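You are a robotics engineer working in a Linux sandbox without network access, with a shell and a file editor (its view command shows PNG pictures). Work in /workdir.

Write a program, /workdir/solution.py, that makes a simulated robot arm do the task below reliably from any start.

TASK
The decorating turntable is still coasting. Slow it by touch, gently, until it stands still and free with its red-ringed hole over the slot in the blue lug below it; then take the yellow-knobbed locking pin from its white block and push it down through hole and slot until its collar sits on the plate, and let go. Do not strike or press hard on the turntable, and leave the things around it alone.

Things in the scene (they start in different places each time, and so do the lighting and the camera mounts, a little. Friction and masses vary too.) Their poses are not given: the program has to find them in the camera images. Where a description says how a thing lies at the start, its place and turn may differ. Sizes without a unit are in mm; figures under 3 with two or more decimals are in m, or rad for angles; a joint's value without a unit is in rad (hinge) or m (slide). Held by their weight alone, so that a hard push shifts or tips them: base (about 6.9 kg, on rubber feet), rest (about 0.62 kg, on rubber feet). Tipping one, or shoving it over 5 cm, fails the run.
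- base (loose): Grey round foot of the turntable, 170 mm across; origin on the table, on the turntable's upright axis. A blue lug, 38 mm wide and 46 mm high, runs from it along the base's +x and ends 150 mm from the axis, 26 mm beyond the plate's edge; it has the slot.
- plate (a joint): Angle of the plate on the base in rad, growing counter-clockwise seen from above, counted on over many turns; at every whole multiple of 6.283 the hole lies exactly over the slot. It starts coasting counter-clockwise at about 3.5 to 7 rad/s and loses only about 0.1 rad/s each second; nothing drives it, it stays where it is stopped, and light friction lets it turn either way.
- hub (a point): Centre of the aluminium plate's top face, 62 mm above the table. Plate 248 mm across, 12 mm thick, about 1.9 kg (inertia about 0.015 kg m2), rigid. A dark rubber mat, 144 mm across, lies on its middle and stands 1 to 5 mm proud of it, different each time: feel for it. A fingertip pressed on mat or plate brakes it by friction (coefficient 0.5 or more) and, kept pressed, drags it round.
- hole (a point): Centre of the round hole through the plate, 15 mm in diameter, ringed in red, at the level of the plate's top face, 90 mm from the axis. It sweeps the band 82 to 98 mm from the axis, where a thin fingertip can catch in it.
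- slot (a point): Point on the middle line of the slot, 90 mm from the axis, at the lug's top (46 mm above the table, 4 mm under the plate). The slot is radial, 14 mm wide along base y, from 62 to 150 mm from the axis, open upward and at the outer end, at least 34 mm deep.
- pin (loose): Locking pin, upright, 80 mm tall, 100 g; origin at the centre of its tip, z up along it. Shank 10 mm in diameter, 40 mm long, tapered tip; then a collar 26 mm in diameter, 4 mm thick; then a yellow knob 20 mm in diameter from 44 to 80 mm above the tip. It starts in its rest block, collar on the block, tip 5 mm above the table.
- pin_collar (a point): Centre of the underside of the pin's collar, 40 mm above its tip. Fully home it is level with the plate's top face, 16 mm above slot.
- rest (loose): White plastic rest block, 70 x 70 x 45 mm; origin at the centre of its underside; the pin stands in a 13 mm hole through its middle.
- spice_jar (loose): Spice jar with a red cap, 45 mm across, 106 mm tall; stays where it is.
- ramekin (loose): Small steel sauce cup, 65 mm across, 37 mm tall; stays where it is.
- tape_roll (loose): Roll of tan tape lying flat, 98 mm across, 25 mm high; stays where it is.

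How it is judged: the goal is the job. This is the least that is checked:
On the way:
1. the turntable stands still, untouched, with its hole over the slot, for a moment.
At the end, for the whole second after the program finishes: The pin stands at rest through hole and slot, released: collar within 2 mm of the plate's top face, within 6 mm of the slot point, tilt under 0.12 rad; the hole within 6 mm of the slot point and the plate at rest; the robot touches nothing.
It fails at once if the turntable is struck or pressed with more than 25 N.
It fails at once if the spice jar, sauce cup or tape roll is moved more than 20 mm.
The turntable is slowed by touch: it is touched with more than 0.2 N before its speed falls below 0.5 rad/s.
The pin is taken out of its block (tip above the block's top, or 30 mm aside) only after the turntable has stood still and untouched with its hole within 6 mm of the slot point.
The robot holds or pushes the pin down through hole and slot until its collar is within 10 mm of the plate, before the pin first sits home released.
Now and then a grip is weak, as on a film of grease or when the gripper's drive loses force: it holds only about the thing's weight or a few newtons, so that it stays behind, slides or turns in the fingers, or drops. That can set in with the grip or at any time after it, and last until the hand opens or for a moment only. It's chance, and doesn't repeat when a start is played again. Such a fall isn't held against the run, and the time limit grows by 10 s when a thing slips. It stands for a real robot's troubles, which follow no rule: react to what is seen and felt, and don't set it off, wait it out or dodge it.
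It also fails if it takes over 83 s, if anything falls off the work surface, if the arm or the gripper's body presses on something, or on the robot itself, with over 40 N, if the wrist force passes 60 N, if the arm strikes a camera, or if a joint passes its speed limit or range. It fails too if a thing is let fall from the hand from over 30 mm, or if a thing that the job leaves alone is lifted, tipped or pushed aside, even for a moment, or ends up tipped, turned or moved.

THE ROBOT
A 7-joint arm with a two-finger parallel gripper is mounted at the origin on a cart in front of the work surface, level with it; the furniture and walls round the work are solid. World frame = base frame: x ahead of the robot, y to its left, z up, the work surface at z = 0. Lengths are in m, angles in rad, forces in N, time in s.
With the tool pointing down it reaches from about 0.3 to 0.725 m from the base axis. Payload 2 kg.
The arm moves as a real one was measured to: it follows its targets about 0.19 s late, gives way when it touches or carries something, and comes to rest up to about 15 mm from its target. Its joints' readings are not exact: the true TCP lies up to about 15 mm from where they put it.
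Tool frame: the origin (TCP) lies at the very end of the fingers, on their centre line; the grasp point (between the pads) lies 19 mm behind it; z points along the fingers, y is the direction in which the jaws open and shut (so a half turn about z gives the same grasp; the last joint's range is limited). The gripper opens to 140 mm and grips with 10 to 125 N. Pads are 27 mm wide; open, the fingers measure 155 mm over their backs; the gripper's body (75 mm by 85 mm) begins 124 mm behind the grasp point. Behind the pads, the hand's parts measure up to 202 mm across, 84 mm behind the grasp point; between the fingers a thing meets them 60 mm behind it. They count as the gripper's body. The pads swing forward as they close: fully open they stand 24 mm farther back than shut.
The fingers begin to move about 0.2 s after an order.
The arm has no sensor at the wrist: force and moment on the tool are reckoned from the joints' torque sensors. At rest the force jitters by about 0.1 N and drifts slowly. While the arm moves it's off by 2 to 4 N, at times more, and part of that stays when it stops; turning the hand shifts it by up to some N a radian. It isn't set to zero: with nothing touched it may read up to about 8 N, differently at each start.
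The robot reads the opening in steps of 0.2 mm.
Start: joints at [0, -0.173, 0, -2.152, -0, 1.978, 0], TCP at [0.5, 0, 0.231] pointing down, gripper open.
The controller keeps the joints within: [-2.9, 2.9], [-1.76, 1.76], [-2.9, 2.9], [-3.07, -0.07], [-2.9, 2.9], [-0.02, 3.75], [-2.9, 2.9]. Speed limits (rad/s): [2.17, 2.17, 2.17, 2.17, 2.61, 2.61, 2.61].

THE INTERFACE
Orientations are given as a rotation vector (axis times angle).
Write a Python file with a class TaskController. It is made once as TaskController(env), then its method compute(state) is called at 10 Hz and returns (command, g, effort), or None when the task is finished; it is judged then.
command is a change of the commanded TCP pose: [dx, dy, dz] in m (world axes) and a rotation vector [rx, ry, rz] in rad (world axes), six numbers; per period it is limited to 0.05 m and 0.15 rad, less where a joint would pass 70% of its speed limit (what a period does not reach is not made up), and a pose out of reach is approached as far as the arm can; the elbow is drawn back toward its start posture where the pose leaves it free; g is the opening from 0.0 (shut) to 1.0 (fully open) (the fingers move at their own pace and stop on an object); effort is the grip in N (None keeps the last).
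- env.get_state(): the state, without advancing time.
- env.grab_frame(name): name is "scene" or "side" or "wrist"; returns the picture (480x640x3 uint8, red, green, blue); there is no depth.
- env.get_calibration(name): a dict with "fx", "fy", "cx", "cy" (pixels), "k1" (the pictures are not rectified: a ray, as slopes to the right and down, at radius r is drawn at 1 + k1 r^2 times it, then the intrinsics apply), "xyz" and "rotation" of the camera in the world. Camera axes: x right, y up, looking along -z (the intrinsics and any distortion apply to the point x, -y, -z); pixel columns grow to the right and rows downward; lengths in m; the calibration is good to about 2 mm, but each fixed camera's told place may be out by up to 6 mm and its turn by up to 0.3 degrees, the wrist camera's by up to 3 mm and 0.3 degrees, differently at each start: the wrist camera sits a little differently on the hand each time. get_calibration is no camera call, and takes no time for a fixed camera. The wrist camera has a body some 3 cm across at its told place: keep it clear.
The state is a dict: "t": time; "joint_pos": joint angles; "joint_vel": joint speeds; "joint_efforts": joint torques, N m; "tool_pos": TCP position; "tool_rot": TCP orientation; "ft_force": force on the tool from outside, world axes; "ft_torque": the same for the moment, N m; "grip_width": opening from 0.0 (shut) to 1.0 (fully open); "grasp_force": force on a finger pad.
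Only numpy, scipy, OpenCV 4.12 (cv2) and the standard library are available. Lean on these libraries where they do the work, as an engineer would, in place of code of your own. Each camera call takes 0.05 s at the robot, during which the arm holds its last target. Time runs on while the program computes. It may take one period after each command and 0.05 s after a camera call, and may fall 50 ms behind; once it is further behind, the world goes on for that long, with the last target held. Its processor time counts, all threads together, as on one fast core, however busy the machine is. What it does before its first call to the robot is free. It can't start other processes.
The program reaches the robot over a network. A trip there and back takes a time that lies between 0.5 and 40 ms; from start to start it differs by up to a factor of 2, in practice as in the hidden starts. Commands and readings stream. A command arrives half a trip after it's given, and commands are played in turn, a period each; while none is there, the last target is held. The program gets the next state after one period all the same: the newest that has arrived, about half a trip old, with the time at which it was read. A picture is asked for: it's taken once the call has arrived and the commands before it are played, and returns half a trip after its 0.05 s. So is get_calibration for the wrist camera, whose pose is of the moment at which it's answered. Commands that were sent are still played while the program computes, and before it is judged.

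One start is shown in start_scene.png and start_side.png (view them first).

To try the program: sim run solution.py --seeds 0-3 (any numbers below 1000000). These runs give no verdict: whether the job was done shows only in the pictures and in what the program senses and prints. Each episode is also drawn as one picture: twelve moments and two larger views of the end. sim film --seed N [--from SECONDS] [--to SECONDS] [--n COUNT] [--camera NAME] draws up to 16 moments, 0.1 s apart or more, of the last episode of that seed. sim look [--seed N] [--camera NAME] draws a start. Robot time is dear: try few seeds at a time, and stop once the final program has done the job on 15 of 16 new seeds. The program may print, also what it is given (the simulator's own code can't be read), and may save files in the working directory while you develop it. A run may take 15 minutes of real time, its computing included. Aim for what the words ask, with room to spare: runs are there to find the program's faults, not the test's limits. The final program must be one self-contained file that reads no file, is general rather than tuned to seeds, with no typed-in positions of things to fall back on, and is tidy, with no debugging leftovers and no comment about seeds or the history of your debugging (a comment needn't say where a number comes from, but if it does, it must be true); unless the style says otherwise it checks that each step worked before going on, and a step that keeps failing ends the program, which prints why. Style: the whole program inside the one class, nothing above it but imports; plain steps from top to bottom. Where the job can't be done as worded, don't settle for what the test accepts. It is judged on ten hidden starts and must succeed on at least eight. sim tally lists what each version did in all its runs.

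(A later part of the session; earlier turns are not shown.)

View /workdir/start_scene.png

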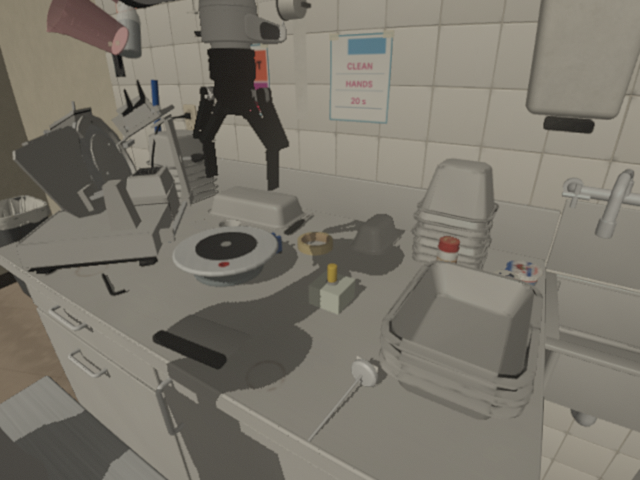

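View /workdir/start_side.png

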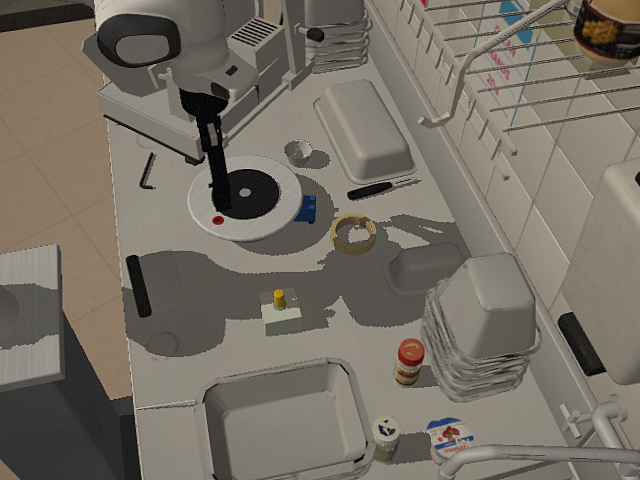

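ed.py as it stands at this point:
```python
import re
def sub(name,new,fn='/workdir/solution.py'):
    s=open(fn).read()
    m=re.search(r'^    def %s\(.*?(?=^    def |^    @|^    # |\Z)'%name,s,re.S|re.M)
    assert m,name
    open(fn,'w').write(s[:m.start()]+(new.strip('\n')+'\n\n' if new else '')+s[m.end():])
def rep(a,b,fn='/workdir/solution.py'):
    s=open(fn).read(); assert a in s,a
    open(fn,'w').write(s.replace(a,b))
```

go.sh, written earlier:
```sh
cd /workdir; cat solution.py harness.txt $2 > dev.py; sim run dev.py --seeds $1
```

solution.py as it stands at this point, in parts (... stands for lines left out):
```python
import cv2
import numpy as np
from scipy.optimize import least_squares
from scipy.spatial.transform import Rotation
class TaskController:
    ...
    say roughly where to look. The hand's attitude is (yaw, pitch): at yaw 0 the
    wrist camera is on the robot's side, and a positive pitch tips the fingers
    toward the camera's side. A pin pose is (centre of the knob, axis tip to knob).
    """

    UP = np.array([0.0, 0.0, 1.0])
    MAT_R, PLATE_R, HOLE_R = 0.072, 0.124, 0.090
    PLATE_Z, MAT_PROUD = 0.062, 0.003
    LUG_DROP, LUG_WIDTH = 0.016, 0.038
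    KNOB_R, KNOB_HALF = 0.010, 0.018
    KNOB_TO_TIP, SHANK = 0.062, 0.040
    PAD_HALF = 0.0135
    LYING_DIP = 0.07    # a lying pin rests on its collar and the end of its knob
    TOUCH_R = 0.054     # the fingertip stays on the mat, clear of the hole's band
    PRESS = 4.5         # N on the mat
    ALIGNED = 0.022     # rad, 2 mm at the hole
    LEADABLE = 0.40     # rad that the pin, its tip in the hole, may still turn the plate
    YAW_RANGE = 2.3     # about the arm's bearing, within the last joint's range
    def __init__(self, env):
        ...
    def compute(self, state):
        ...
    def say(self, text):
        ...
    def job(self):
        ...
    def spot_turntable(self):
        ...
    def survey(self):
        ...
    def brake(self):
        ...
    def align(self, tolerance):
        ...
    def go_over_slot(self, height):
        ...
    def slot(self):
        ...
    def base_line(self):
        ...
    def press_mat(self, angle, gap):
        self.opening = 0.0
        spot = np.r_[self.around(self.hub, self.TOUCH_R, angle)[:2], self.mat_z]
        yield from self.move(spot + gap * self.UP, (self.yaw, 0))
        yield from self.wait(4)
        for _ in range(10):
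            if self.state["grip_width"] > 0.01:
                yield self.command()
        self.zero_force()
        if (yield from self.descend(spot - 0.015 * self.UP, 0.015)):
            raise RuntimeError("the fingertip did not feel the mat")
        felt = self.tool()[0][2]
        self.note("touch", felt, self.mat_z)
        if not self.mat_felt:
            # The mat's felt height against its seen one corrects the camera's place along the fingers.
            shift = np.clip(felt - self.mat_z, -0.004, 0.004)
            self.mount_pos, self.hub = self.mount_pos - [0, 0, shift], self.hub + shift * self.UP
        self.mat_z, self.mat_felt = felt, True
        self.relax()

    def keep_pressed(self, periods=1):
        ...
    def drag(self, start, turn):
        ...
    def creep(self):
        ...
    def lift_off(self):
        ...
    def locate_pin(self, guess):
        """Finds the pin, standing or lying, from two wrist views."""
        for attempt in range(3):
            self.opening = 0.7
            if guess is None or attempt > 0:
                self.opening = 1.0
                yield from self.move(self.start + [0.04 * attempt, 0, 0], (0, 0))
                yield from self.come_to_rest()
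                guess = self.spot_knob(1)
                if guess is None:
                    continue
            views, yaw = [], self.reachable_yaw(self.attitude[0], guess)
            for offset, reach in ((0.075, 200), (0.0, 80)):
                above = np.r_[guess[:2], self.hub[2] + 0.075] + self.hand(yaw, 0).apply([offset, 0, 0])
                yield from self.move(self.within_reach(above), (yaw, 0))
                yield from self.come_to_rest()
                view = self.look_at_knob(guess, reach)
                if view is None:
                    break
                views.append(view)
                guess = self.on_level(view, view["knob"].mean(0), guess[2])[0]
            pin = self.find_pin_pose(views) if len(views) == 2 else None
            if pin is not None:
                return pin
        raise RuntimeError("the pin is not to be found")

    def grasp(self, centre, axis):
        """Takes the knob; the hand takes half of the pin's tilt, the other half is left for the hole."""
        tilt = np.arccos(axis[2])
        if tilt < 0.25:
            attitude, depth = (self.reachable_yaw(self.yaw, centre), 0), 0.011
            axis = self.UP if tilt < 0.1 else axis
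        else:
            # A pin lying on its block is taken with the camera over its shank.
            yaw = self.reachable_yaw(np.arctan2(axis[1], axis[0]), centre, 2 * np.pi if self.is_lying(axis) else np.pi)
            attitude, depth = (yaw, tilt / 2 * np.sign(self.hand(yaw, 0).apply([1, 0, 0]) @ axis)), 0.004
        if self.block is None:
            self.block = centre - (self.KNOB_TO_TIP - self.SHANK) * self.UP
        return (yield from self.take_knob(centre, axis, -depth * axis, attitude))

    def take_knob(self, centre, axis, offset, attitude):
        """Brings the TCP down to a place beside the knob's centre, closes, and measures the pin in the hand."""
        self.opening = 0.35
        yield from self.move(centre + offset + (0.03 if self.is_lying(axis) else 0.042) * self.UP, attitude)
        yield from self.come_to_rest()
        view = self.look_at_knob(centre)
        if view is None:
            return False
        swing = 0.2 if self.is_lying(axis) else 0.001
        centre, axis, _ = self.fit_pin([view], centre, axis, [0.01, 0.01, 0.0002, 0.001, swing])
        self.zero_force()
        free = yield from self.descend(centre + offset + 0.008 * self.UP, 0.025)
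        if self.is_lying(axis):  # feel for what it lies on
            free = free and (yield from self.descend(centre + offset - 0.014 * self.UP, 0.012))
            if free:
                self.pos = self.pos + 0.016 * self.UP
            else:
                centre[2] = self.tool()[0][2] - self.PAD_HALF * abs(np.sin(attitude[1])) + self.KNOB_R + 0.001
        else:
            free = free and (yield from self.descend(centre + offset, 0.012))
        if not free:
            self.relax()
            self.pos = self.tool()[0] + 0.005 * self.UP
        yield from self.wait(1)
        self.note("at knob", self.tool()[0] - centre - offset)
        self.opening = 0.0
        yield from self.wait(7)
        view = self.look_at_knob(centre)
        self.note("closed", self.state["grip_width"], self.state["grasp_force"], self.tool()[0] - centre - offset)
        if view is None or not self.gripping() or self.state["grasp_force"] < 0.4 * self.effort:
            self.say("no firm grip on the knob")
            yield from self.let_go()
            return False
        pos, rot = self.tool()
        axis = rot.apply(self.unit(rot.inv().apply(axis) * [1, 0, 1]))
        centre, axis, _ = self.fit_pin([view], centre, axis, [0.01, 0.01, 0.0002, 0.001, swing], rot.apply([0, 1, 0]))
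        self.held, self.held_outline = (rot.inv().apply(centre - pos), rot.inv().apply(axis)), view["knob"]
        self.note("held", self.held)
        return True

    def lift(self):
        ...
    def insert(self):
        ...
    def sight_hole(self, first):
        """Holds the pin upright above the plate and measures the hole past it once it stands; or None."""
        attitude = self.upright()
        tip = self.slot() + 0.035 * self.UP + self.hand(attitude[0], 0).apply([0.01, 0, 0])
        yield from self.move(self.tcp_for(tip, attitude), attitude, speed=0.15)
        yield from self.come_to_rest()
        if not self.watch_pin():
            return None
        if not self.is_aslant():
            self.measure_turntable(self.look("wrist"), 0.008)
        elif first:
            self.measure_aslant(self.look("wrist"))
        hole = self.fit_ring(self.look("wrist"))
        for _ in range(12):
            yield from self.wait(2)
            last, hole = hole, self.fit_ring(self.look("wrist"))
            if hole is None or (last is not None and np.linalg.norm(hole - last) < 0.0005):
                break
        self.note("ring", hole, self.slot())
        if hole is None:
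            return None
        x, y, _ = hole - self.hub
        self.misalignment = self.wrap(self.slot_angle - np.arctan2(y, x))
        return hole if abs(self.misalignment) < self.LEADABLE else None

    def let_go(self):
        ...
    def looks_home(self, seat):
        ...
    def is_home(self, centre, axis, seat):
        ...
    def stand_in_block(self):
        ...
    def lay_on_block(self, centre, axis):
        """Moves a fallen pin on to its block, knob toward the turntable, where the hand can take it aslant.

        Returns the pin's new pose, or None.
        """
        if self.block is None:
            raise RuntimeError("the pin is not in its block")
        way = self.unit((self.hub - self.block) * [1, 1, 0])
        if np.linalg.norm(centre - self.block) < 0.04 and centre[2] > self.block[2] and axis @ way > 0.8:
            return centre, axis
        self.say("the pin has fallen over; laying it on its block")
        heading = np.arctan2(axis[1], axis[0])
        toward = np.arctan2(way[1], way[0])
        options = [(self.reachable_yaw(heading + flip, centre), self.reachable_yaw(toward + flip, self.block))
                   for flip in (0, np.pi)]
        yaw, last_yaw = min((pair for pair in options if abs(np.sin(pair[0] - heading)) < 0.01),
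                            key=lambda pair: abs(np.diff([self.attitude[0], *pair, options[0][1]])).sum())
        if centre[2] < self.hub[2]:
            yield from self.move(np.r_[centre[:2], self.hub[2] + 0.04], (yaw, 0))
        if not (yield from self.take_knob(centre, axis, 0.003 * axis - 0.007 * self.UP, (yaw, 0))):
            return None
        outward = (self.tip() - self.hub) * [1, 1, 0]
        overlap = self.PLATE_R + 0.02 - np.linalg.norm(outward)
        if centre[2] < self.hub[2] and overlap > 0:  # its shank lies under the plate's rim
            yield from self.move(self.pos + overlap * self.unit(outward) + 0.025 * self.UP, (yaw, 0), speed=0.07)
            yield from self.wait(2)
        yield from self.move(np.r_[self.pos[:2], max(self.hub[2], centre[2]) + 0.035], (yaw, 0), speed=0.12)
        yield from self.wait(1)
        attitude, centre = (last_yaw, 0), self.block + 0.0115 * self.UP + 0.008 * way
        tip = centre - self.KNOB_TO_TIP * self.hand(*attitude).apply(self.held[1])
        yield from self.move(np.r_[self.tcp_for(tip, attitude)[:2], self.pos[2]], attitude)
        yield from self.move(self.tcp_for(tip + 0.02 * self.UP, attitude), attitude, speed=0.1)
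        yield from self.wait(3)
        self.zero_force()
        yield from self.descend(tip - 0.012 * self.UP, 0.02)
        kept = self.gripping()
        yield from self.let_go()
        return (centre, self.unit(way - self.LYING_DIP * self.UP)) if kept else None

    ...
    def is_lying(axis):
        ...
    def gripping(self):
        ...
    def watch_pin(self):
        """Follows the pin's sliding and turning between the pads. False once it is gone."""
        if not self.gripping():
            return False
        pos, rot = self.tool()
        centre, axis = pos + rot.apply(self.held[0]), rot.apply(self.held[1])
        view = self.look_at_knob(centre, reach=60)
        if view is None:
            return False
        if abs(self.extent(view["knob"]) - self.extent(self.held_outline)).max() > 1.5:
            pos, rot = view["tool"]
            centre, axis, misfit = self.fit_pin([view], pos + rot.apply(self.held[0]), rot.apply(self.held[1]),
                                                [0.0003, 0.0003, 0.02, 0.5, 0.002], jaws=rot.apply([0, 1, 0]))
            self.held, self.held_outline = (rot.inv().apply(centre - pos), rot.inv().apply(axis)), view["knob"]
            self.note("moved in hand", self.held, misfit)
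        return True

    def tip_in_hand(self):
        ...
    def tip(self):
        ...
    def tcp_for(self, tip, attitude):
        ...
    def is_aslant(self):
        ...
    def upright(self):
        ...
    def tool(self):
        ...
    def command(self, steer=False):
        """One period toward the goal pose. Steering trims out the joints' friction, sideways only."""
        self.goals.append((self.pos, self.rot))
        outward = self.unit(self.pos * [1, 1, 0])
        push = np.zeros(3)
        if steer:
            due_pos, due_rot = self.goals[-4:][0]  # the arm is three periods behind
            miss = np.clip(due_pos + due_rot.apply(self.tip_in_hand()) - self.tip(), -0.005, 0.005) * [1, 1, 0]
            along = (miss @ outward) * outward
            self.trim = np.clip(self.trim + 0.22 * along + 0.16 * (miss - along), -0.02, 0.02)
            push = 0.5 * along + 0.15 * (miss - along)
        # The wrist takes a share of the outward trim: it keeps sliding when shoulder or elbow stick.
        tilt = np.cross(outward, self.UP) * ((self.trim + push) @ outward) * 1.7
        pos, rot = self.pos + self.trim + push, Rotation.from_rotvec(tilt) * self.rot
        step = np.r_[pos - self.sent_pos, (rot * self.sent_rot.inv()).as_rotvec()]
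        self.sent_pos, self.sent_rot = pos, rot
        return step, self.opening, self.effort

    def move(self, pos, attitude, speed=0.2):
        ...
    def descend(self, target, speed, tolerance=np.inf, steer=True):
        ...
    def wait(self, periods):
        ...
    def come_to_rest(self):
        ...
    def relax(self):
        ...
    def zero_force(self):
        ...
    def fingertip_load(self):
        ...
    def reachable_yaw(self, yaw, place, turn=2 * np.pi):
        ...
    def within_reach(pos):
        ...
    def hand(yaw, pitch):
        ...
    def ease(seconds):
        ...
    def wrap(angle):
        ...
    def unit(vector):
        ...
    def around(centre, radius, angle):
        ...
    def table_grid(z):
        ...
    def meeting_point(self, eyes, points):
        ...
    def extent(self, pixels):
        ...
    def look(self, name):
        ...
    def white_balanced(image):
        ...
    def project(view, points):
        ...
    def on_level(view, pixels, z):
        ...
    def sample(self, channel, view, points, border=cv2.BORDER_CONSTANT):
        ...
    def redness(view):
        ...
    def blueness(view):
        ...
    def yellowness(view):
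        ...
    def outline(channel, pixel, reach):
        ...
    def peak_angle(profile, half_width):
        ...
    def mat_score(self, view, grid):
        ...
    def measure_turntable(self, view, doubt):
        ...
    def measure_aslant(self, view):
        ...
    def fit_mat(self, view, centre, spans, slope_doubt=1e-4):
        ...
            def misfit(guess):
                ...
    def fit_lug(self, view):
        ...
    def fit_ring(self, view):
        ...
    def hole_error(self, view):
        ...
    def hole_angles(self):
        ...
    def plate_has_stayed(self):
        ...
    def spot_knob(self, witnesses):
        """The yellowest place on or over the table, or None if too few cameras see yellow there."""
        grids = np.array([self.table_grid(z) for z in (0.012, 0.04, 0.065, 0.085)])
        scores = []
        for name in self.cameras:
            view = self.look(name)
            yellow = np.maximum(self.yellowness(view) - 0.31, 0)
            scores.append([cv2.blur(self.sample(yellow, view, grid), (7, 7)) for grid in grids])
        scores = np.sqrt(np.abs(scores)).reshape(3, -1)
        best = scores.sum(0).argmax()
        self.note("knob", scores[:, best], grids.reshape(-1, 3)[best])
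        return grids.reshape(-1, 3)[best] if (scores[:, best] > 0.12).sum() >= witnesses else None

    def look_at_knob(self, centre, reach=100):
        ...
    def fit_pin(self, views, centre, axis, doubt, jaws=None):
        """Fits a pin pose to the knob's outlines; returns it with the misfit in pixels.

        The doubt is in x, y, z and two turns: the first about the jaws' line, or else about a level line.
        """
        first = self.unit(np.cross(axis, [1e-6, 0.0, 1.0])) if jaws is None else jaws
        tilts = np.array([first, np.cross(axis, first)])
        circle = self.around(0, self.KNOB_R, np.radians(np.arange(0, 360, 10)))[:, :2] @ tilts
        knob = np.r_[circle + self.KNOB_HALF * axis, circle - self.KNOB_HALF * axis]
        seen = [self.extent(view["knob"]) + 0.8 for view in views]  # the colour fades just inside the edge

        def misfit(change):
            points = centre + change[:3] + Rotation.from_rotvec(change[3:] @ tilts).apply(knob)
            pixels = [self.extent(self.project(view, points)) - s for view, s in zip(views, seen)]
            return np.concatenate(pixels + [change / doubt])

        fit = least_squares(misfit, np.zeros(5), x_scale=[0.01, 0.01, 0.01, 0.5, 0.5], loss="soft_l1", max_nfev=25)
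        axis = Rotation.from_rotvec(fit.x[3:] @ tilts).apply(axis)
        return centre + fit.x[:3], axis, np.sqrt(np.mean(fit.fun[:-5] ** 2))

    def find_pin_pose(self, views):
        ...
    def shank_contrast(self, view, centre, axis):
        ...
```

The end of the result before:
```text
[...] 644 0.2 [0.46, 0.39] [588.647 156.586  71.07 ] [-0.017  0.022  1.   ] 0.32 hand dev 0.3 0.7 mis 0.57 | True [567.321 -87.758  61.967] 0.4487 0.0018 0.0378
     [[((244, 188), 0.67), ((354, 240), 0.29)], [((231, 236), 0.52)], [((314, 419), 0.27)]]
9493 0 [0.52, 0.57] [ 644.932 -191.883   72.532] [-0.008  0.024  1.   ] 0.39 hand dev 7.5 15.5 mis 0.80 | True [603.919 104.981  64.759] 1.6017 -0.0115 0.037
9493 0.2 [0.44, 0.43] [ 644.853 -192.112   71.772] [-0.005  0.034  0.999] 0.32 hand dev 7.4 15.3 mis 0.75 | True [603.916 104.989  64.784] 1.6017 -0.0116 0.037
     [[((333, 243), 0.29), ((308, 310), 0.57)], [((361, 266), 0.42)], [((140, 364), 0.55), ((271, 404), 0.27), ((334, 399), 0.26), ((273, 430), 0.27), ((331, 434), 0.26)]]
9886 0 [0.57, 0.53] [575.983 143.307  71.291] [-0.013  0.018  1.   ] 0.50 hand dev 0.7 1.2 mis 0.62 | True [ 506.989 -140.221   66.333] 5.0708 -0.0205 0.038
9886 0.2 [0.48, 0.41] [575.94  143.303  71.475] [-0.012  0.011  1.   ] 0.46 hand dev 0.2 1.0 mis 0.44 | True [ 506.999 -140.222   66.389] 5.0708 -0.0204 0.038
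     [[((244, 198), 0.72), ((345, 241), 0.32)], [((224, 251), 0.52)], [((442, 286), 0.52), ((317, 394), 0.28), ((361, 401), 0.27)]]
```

```bash
cd /workdir; python3 - <<'E'
from ed import *
rep('["knob"]) + 0.8 for','["knob"]) + 0.35 for')
rep("self.yellowness(view) - 0.31","self.yellowness(view) - 0.33")
rep(".max() > 1.5:",".max() > 1.8:")
rep('''        tilt = np.arccos(axis[2])
        if tilt < 0.25:
            attitude, depth = (self.reachable_yaw(self.yaw, centre), 0), 0.011
            axis = self.UP if tilt < 0.1 else axis
''','''        collar = centre - (self.KNOB_TO_TIP - self.SHANK) * self.UP
        if self.block is None:
            self.block = collar
        tilt = np.arccos(axis[2])
        if tilt < 0.25:
            attitude, depth = (self.reachable_yaw(self.yaw, centre), 0), 0.011
            if tilt < 0.06 or np.linalg.norm(collar - self.block) < 0.012:
                axis = self.UP
''')
rep('''        if self.block is None:
            self.block = centre - (self.KNOB_TO_TIP - self.SHANK) * self.UP
''','')
rep('''        centre, axis, _ = self.fit_pin([view], centre, axis, [0.01, 0.01, 0.0002, 0.001, swing])
''','''        centre, axis, misfit = self.fit_pin([view], centre, axis, [0.01, 0.01, 0.0002, 0.001, swing])
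        self.note("misfit", misfit)
        if misfit > 3.0:
            return False
''')
E
python3 ev.py | grep -v '^  ' | cut -c1-100; rm -r d/r*; bash go.sh 9-16 | grep -v -E "blocked|turntable|touch|at knob|closed|drawn|peaks_"
```

```text
1118 0 [0.57, 0.58] [647.841 -88.502  68.266] [-0.018  0.002  1.   ] 0.24 hand dev 0.7 2.4 mis 0.53 
1118 0.2 [0.45, 0.46] [647.903 -88.465  68.31 ] [-0.022  0.002  1.   ] 0.23 hand dev 0.7 2.6 mis 0.4
2256 0 [0.44, 0.48] [548.26  131.669  65.372] [-0.02   0.06   0.998] 0.32 hand dev 1.0 1.3 mis 0.51 
2256 0.2 [0.36, 0.37] [548.461 131.374  65.47 ] [-0.031  0.08   0.996] 0.73 hand dev 1.1 1.3 mis 0.4
2501 0 [0.58, 0.57] [568.849 234.495  69.916] [-0.016 -0.002  1.   ] 0.35 hand dev 8.2 16.0 mis 1.11
2501 0.2 [0.48, 0.41] [568.847 234.528  69.912] [-0.016 -0.008  1.   ] 0.36 hand dev 8.2 16.2 mis 1.
2983 0 [0.56, 0.58] [ 554.203 -147.558   69.76 ] [ 0.035 -0.006  0.999] 0.41 hand dev 5.8 9.1 mis 0.
2983 0.2 [0.47, 0.44] [ 554.203 -147.487   69.591] [ 0.034 -0.011  0.999] 0.42 hand dev 5.8 9.1 mis 
328 0 [0.46, 0.47] [558.88  147.524  69.589] [-0.035  0.028  0.999] 0.18 hand dev 0.4 20.0 mis 1.10 
328 0.2 [0.36, 0.32] [558.99  147.419  69.19 ] [-0.04   0.034  0.999] 0.21 hand dev 0.3 20.3 mis 1.2
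499 0 [0.51, 0.47] [ 605.008 -148.83    67.786] [-0.006  0.003  1.   ] 0.27 hand dev 8.2 16.0 mis 0.
499 0.2 [0.44, 0.37] [ 605.097 -148.78    67.693] [-0.014  0.     1.   ] 0.29 hand dev 8.1 16.0 mis 
644 0 [0.57, 0.55] [588.593 156.493  70.314] [-0.002  0.031  1.   ] 0.20 hand dev 0.3 0.8 mis 0.56 |
644 0.2 [0.46, 0.39] [588.541 156.421  69.999] [0.001 0.035 0.999] 0.20 hand dev 0.3 0.7 mis 0.58 | 
9493 0 [0.52, 0.57] [ 644.813 -192.466   70.034] [-0.003  0.047  0.999] 0.22 hand dev 7.5 15.5 mis 0
9493 0.2 [0.44, 0.43] [ 644.732 -192.691   69.292] [-0.     0.057  0.998] 0.18 hand dev 7.4 15.3 mis
9886 0 [0.57, 0.53] [576.    143.532  70.117] [-0.016 -0.     1.   ] 0.44 hand dev 0.7 1.2 mis 0.52 
9886 0.2 [0.48, 0.41] [575.965 143.555  70.163] [-0.016 -0.006  1.   ] 0.46 hand dev 0.2 1.0 mis 0.4
seed 9: ran (40.89 s)
  peaks (forces smoothed over 0.04 s; joint_speed as a share of its limit): {'wrist_N': 8.69, 'joint_speed': 0.44}
  printed:
    /workdir/d/r2256
       0.1 found 2.3877842 {'side': array([ 0.536, -0.076,  0.062]), 'scene': array([ 0.54 , -0.076,  0.062])} 1.5403185405857107 0.109851286
       0.3 knob [0.3029 0.3268 0.1029] [0.532 0.14  0.085]
       12.1 align 0.42831594837798637 0.42794491108444443
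       19.8 align 0.0021985917232649754 0.00231991313199309
     19.9 s  the plate stands free, hole 0.2 mm from the slot
       23.1 pose (array([0.5482, 0.1317, 0.0652]), array([-0.0157,  0.0588,  0.9981]), np.float64(0.32467021279498637)) table 0.0028122145262235304
       24.1 misfit 1.0217350950862727
       27.2 held (array([-0.0013, -0.001 , -0.0114]), array([-0.0056, -0.    , -1.    ]))
       31.4 ring [ 0.5472 -0.0008  0.0681] [ 0.5471 -0.0014  0.0681]
       34.9 entry [ 0.     -0.     -0.0017]
       37.8 gap -0.00836663663397045
       39.5 home [-0.0015 -0.0016 -0.0006] [-0.0036  0.0453  0.999 ] 0.18675345308274624
     39.5 s  the pin is home and released
seed 10: ran (40.04 s)
  peaks (forces smoothed over 0.04 s; joint_speed as a share of its limit): {'wrist_N': 9.53, 'joint_speed': 0.4}
  printed:
    /workdir/d/r593
       0.1 found 1.6272482 {'side': array([0.6  , 0.064, 0.062]), 'scene': array([0.608, 0.064, 0.062])} 4.2866928421400985 0.35623783
       0.3 knob [0.219  0.2164 0.3091] [ 0.572 -0.2    0.085]
       11.2 align 0.35000903719663157 0.34993724633448586
       19.0 align 0.005921596985649202 0.006276453071793142
     19.2 s  the plate stands free, hole 0.6 mm from the slot
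       22.7 pose (array([ 0.5788, -0.2104,  0.0693]), array([-0.0086,  0.0041,  1.    ]), np.float64(0.5506622144534632)) table 0.0015644154885266492
       23.6 misfit 0.3571506539330431
       26.7 held (array([ 0.001 ,  0.0022, -0.0111]), array([-0.0073, -0.    , -1.    ]))
       31.2 ring [ 0.5737 -0.0357  0.0612] [ 0.5742 -0.0355  0.0612]
       34.6 entry [-0.     -0.0001 -0.0018]
       36.9 gap 0.0026530612613547833
       38.7 home [-0.0036 -0.0009 -0.0002] [-0.0114  0.0078  0.9999] 0.2268941817134211
     38.7 s  the pin is home and released
seed 11: ran (45.73 s)
  peaks (forces smoothed over 0.04 s; joint_speed as a share of its limit): {'wrist_N': 9.27, 'joint_speed': 0.22}
  printed:
    /workdir/d/r7150
       0.1 found 2.2371619 {'side': array([0.528, 0.136, 0.062]), 'scene': array([0.52 , 0.128, 0.062])} 3.7222754199124166 0.69775
       0.3 knob [0.3264 0.2281 0.3484] [ 0.512 -0.112  0.085]
       12.0 align 0.26778142308464226 0.2677644352377353
       18.0 align 0.03223490418456798 0.032456934421080774
       24.2 align -0.0028792891464313186 -0.0030786286491029102
     24.4 s  the plate stands free, hole 0.3 mm from the slot
       27.7 pose (array([ 0.5193, -0.1113,  0.0673]), array([-0.0148,  0.0062,  0.9999]), np.float64(0.27314090316900963)) table 0.003476655618518301
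       28.8 misfit 0.5341505678417671
       31.8 held (array([ 0.001 , -0.001 , -0.0109]), array([-0.0094, -0.    , -1.    ]))
       36.4 ring [0.4569 0.0829 0.0663] [0.4567 0.0831 0.0663]
       39.8 entry [-0.0002  0.0007 -0.0014]
       42.6 gap -0.004454597449196351
       44.4 home [-0.0002  0.0009  0.0002] [-0.0068  0.0099  0.9999] 0.15016977355823755
     44.4 s  the pin is home and released
seed 12: ran (40.21 s)
  peaks (forces smoothed over 0.04 s; joint_speed as a share of its limit): {'wrist_N': 10.37, 'joint_speed': 0.51}
  printed:
    /workdir/d/r3521
       0.1 found 3.2487283 {'side': array([ 0.6  , -0.1  ,  0.062]), 'scene': array([ 0.6  , -0.104,  0.062])} 4.402902455750612 0.5349058
       0.3 knob [0.445  0.0922 0.    ] [0.596 0.192 0.085]
       10.1 align 0.1893792564318506 0.1890691388230863
       17.7 align 0.00389434528751309 0.004158298212871614
     17.8 s  the plate stands free, hole 0.4 mm from the slot
       22.1 pose (array([0.6139, 0.1904, 0.069 ]), array([-0.0236, -0.0041,  0.9997]), np.float64(0.23099272865769144)) table 0.001986972962592662
       23.1 misfit 0.5568711307458826
       26.1 held (array([ 0.0012,  0.0004, -0.0109]), array([-0.0143, -0.    , -0.9999]))
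       31.9 ring [ 0.586  -0.1987  0.0609] [ 0.5862 -0.1985  0.0609]
       34.9 entry [ 0.0006  0.0006 -0.0022]
       37.1 gap 0.0028639599243425184
       38.9 home [-0.0019 -0.0017 -0.0001] [-0.0102 -0.0003  0.9999] 0.23937460944861327
     38.9 s  the pin is home and released
seed 13: ran (40.33 s)
  peaks (forces smoothed over 0.04 s; joint_speed as a share of its limit): {'wrist_N': 11.12, 'joint_speed': 0.51}
  printed:
    /workdir/d/r5420
       0.1 found 2.857994 {'side': array([ 0.516, -0.048,  0.062]), 'scene': array([ 0.52 , -0.048,  0.062])} 4.8166626996217055 0.6546811
       0.3 knob [0.4319 0.306  0.2385] [0.58  0.2   0.085]
       10.2 align -0.12074340260607741 -0.12083424118057984
       17.8 align -0.013341243943425951 -0.01338649170865125
     17.9 s  the plate stands free, hole 1.2 mm from the slot
       22.0 pose (array([0.5896, 0.1999, 0.0704]), array([-0.0087,  0.0104,  0.9999]), np.float64(0.3371085444221653)) table 0.004751811602543662
       23.1 misfit 0.3019120853301043
       26.1 held (array([ 0.0015, -0.0016, -0.0109]), array([-0.0137, -0.    , -0.9999]))
       31.6 ring [ 0.5405 -0.1472  0.0636] [ 0.5392 -0.1474  0.0636]
       34.5 entry [ 0.0001  0.0003 -0.0018]
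       37.2 gap 0.0010623244865566456
       39.0 home [-0.0009 -0.0019  0.0005] [-0.0022  0.0023  1.    ] 0.2482565138698294
     39.0 s  the pin is home and released
seed 14: ran (37.2 s)
  peaks (forces smoothed over 0.04 s; joint_speed as a share of its limit): {'wrist_N': 8.88, 'joint_speed': 0.39}
  printed:
    /workdir/d/r2946
       0.1 found 2.1434994 {'side': array([ 0.664, -0.068,  0.062]), 'scene': array([ 0.664, -0.06 ,  0.062])} 2.138061287017582 0.31456426
       0.3 knob [0.4173 0.1925 0.1066] [0.664 0.176 0.065]
       9.7 align 0.14109578405944978 0.14120841659392447
       16.9 align -0.012157353013837913 -0.012737355495040958
     17.0 s  the plate stands free, hole 1.1 mm from the slot
       20.2 pose (array([0.6806, 0.169 , 0.0682]), array([-0.0256,  0.0348,  0.9991]), np.float64(0.24385496545711585)) table 0.000567572725662463
       21.2 misfit 0.8085164214077935
       24.2 held (array([-0.0018, -0.0005, -0.011 ]), array([-0.0047, -0.0001, -1.    ]))
       28.6 ring [0.6319 0.0033 0.0658] [0.6332 0.0033 0.0658]
       31.4 entry [-0.0004  0.0003 -0.0022]
       34.1 gap -0.003189326907464901
       35.9 home [ 0.0004 -0.0023 -0.0006] [-0.008   0.0322  0.9994] 0.1884927473897349
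     35.9 s  the pin is home and released
seed 15: ran (38.2 s)
  peaks (forces smoothed over 0.04 s; joint_speed as a share of its limit): {'wrist_N': 9.82, 'joint_speed': 0.33}
  printed:
    /workdir/d/r9837
       0.1 found 2.9939528 {'side': array([0.656, 0.052, 0.062]), 'scene': array([0.652, 0.048, 0.062])} 3.78735949838269 0.6311243
       0.3 knob [0.4355 0.3196 0.    ] [ 0.652 -0.24   0.065]
       9.8 align 0.16837824565487836 0.16828321616843311
       16.9 align -0.007651011322080237 -0.007371783003412347
     17.0 s  the plate stands free, hole 0.7 mm from the slot
       20.6 pose (array([ 0.6552, -0.2565,  0.0697]), array([-0.0259,  0.0229,  0.9994]), np.float64(0.3799767910494324)) table 0.0012818364548111416
       21.6 misfit 0.6058302890764659
       24.6 held (array([ 0.0008,  0.0029, -0.0107]), array([-0.0029, -0.0001, -1.    ]))
       29.5 ring [ 0.5912 -0.0103  0.0624] [ 0.591  -0.0094  0.0624]
       32.5 entry [-0.0002 -0.0003 -0.0018]
       35.1 gap 0.0012349354528318618
       36.9 home [-0.0017  0.0024 -0.0005] [-0.0286  0.0057  0.9996] 0.18708025367665973
     36.9 s  the pin is home and released
seed 16: ran (42.7 s)
  peaks (forces smoothed over 0.04 s; joint_speed as a share of its limit): {'wrist_N': 9.2, 'joint_speed': 0.51}
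  printed:
    /workdir/d/r1119
       0.1 found 2.8806396 {'side': array([ 0.652, -0.056,  0.062]), 'scene': array([ 0.648, -0.052,  0.062])} 5.280556816665508 0.6989244
       0.3 knob [0.442  0.3105 0.    ] [0.648 0.232 0.065]
       11.5 align -0.247476566713134 -0.24745070443651507
       19.3 align -0.005941590236679062 -0.005995229174146743
     19.4 s  the plate stands free, hole 0.5 mm from the slot
       23.6 pose (array([0.6481, 0.2168, 0.0704]), array([ 0.0037, -0.0073,  1.    ]), np.float64(0.2618631725318879)) table 0.004335162938141915
       24.6 misfit 0.411143783939447
       27.6 held (array([ 0.0014,  0.0004, -0.011 ]), array([-0.0086, -0.    , -1.    ]))
       33.3 ring [ 0.7087 -0.1305  0.0637] [ 0.708  -0.131   0.0637]
       36.6 entry [ 0.0015  0.0003 -0.0011]
       39.6 gap 0.001339566820602836
       41.4 home [-0.0004 -0.0017  0.0002] [ 0.0054 -0.0015  1.    ] 0.24292048770085997
     41.4 s  the pin is home and released
8 run
```

```bash
cd /workdir; python3 - <<'E'
from ed import *
rep("-0.004, 0.004)\n            self.mount_pos","-0.005, 0.005)\n            self.mount_pos")
rep('''        collar = centre - (self.KNOB_TO_TIP - self.SHANK) * self.UP
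        if self.block is None:
            self.block = collar
        tilt = np.arccos(axis[2])
        if tilt < 0.25:
            attitude, depth = (self.reachable_yaw(self.yaw, centre), 0), 0.011
            if tilt < 0.06 or np.linalg.norm(collar - self.block) < 0.012:
                axis = self.UP
''','''        rise = (self.KNOB_TO_TIP - self.SHANK) * self.UP
        if self.block is None:  # the block's top, by the pin's seen height and by the table's
            self.block = centre - rise
            self.block[2] = (self.block[2] + self.hub[2] - self.PLATE_Z + self.BLOCK_Z) / 2
        tilt = np.arccos(axis[2])
        if tilt < 0.25:
            attitude, depth = (self.reachable_yaw(self.yaw, centre), 0), 0.011
            if np.linalg.norm(centre - rise - self.block) < 0.012:
                centre, axis = np.r_[centre[:2], self.block[2]] + rise, self.UP
            elif tilt < 0.06:
                axis = self.UP
''')
rep("PLATE_Z, MAT_PROUD = 0.062, 0.003","PLATE_Z, MAT_PROUD, BLOCK_Z = 0.062, 0.003, 0.045")
rep('''        if not self.is_aslant():
            self.measure_turntable(self.look("wrist"), 0.008)
        elif first:
            self.measure_aslant(self.look("wrist"))
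''','''        view, level = self.look("wrist"), self.hub[2]
        if not self.is_aslant():
            self.measure_turntable(view, 0.008)  # too little of the mat shows here to better its height
            self.hub = self.on_level(view, self.project(view, self.hub), level)[0]
        elif first:
            self.measure_aslant(view)
''')
rep('''            for offset, reach in ((0.075, 200), (0.0, 80)):
                above = np.r_[guess[:2], self.hub[2] + 0.075] + self.hand(yaw, 0).apply([offset, 0, 0])
''','''            aside = self.hand(yaw, 0).apply([0.07, 0, 0])
            aside = aside if aside @ (self.start - guess) > 0 else -aside  # away from what stands round about
            for offset, reach in ((aside, 200), (0.0, 80)):
                above = np.r_[guess[:2], self.hub[2] + 0.075] + offset
''')
E
cat > inj2.txt <<'E'


Rec = TaskController
class TaskController(Rec):
    k = None
    def compute(self, state):
        out = Rec.compute(self, state)
        if self.k is None and self.held is not None and COND(self): self.k = 0; print('INJECTED', state['t'])
        if self.k is not None and out is not None:
            self.k += 1
            if self.k < 5: return out[0], 0.25, out[2]
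        return out
E
(cat inj2.txt; echo "COND=lambda s: np.linalg.norm(s.tip()-s.slot())<0.016") > i.txt; bash go.sh 17 i.txt| grep -v -E "blocked|turntable|touch|at knob|closed|drawn"; (cat inj2.txt; echo "COND=lambda s: s.tip()[2]>0.012") > i.txt; bash go.sh 19 i.txt| grep -v -E "blocked|turntable|touch|at knob|closed|drawn"
```

```text
seed 17: ran (54.34 s)
  peaks (forces smoothed over 0.04 s; joint_speed as a share of its limit): {'wrist_N': 9.98, 'joint_speed': 0.48}
  printed:
    /workdir/d/r4973
       0.1 found 2.569096 {'side': array([0.568, 0.048, 0.062]), 'scene': array([0.576, 0.06 , 0.062])} 5.412429006559509 0.73159075
       0.3 knob [0.4267 0.2747 0.3523] [ 0.52  -0.192  0.085]
       12.3 align -0.2232020657534548 -0.22296050672272294
       20.3 align -0.0027696604119391566 -0.0027530656998422387
     20.5 s  the plate stands free, hole 0.2 mm from the slot
       23.8 pose (array([ 0.5246, -0.195 ,  0.0712]), array([ 0.0224, -0.0101,  0.9997]), np.float64(0.26913369202662335)) table 0.002677203359647093
       24.8 misfit 0.3628738636354813
       27.8 held (array([ 0.001 ,  0.0004, -0.0113]), array([-0.0012, -0.    , -1.    ]))
       32.6 ring [ 0.6439 -0.0157  0.0647] [ 0.6439 -0.0166  0.0647]
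    INJECTED 33.7667
       34.1 entry [-0.0017 -0.0004  0.014 ]
     34.1 s  the pin was lost
       35.9 knob [0.468  0.2775 0.323 ] [ 0.636 -0.012  0.085]
       38.6 pose (array([ 0.6431, -0.0155,  0.0897]), array([0.0173, 0.003 , 0.9998]), np.float64(0.2920149823720346)) table 0.002677203359647093
       39.4 misfit 0.2756457953521837
       42.5 held (array([ 0.001 ,  0.0003, -0.0112]), array([-0.0067, -0.    , -1.    ]))
       45.3 ring [ 0.6441 -0.0153  0.0647] [ 0.6436 -0.0162  0.0647]
       48.5 entry [ 0.0011 -0.     -0.0013]
       51.2 gap 0.0026203887518006924
       53.0 home [-0.001  -0.0023 -0.0001] [ 0.0083 -0.0016  1.    ] 0.299478413647395
     53.0 s  the pin is home and released
1 run
seed 19: ran (58.09 s)
  peaks (forces smoothed over 0.04 s; joint_speed as a share of its limit): {'wrist_N': 5.93, 'joint_speed': 0.48}
  printed:
    /workdir/d/r1491
       0.1 found 2.7263875 {'side': array([ 0.54 , -0.072,  0.062]), 'scene': array([ 0.528, -0.072,  0.062])} 3.852834598200027 0.63496846
       0.3 knob [0.4011 0.2494 0.246 ] [0.556 0.204 0.065]
       11.2 align 0.21073625275256802 0.21080904016108093
       18.7 align 0.008733788131644715 0.008931799606269664
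     18.8 s  the plate stands free, hole 0.8 mm from the slot
       22.3 pose (array([0.56  , 0.1931, 0.0723]), array([-0.045 , -0.0084,  0.999 ]), np.float64(0.32697846437638955)) table 0.0019563040390094544
       23.3 misfit 0.6488904226596978
     26.3 s  no firm grip on the knob
       28.2 knob [0.3988 0.2293 0.279 ] [0.556 0.2   0.065]
       30.9 pose (array([0.5618, 0.192 , 0.0711]), array([-0.0434, -0.0073,  0.999 ]), np.float64(0.2998130599862835)) table 0.0019563040390094544
       31.9 misfit 0.6427693688411169
       34.9 held (array([ 0.0007,  0.0017, -0.0106]), array([-0.0081,  0.    , -1.    ]))
    INJECTED 35.8083
     36.1 s  the pin slips in the fingers
       37.9 knob [0.3997 0.2683 0.2267] [0.556 0.204 0.065]
       40.4 pose (array([0.5619, 0.1921, 0.0721]), array([-0.0483, -0.0078,  0.9988]), np.float64(0.32584885287150245)) table 0.0019563040390094544
       41.4 misfit 0.6672028631956226
       44.4 held (array([ 0.0007,  0.0017, -0.0107]), array([-0.009, -0.   , -1.   ]))
       49.8 ring [ 0.4697 -0.1385  0.064 ] [ 0.4696 -0.1393  0.064 ]
       52.7 entry [-0.0003 -0.0006 -0.0022]
       55.0 gap 0.0010322518105028433
       56.7 home [-0.0021  0.0016 -0.0005] [-0.0126  0.0057  0.9999] 0.23597058793049042
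     56.7 s  the pin is home and released
1 run
```

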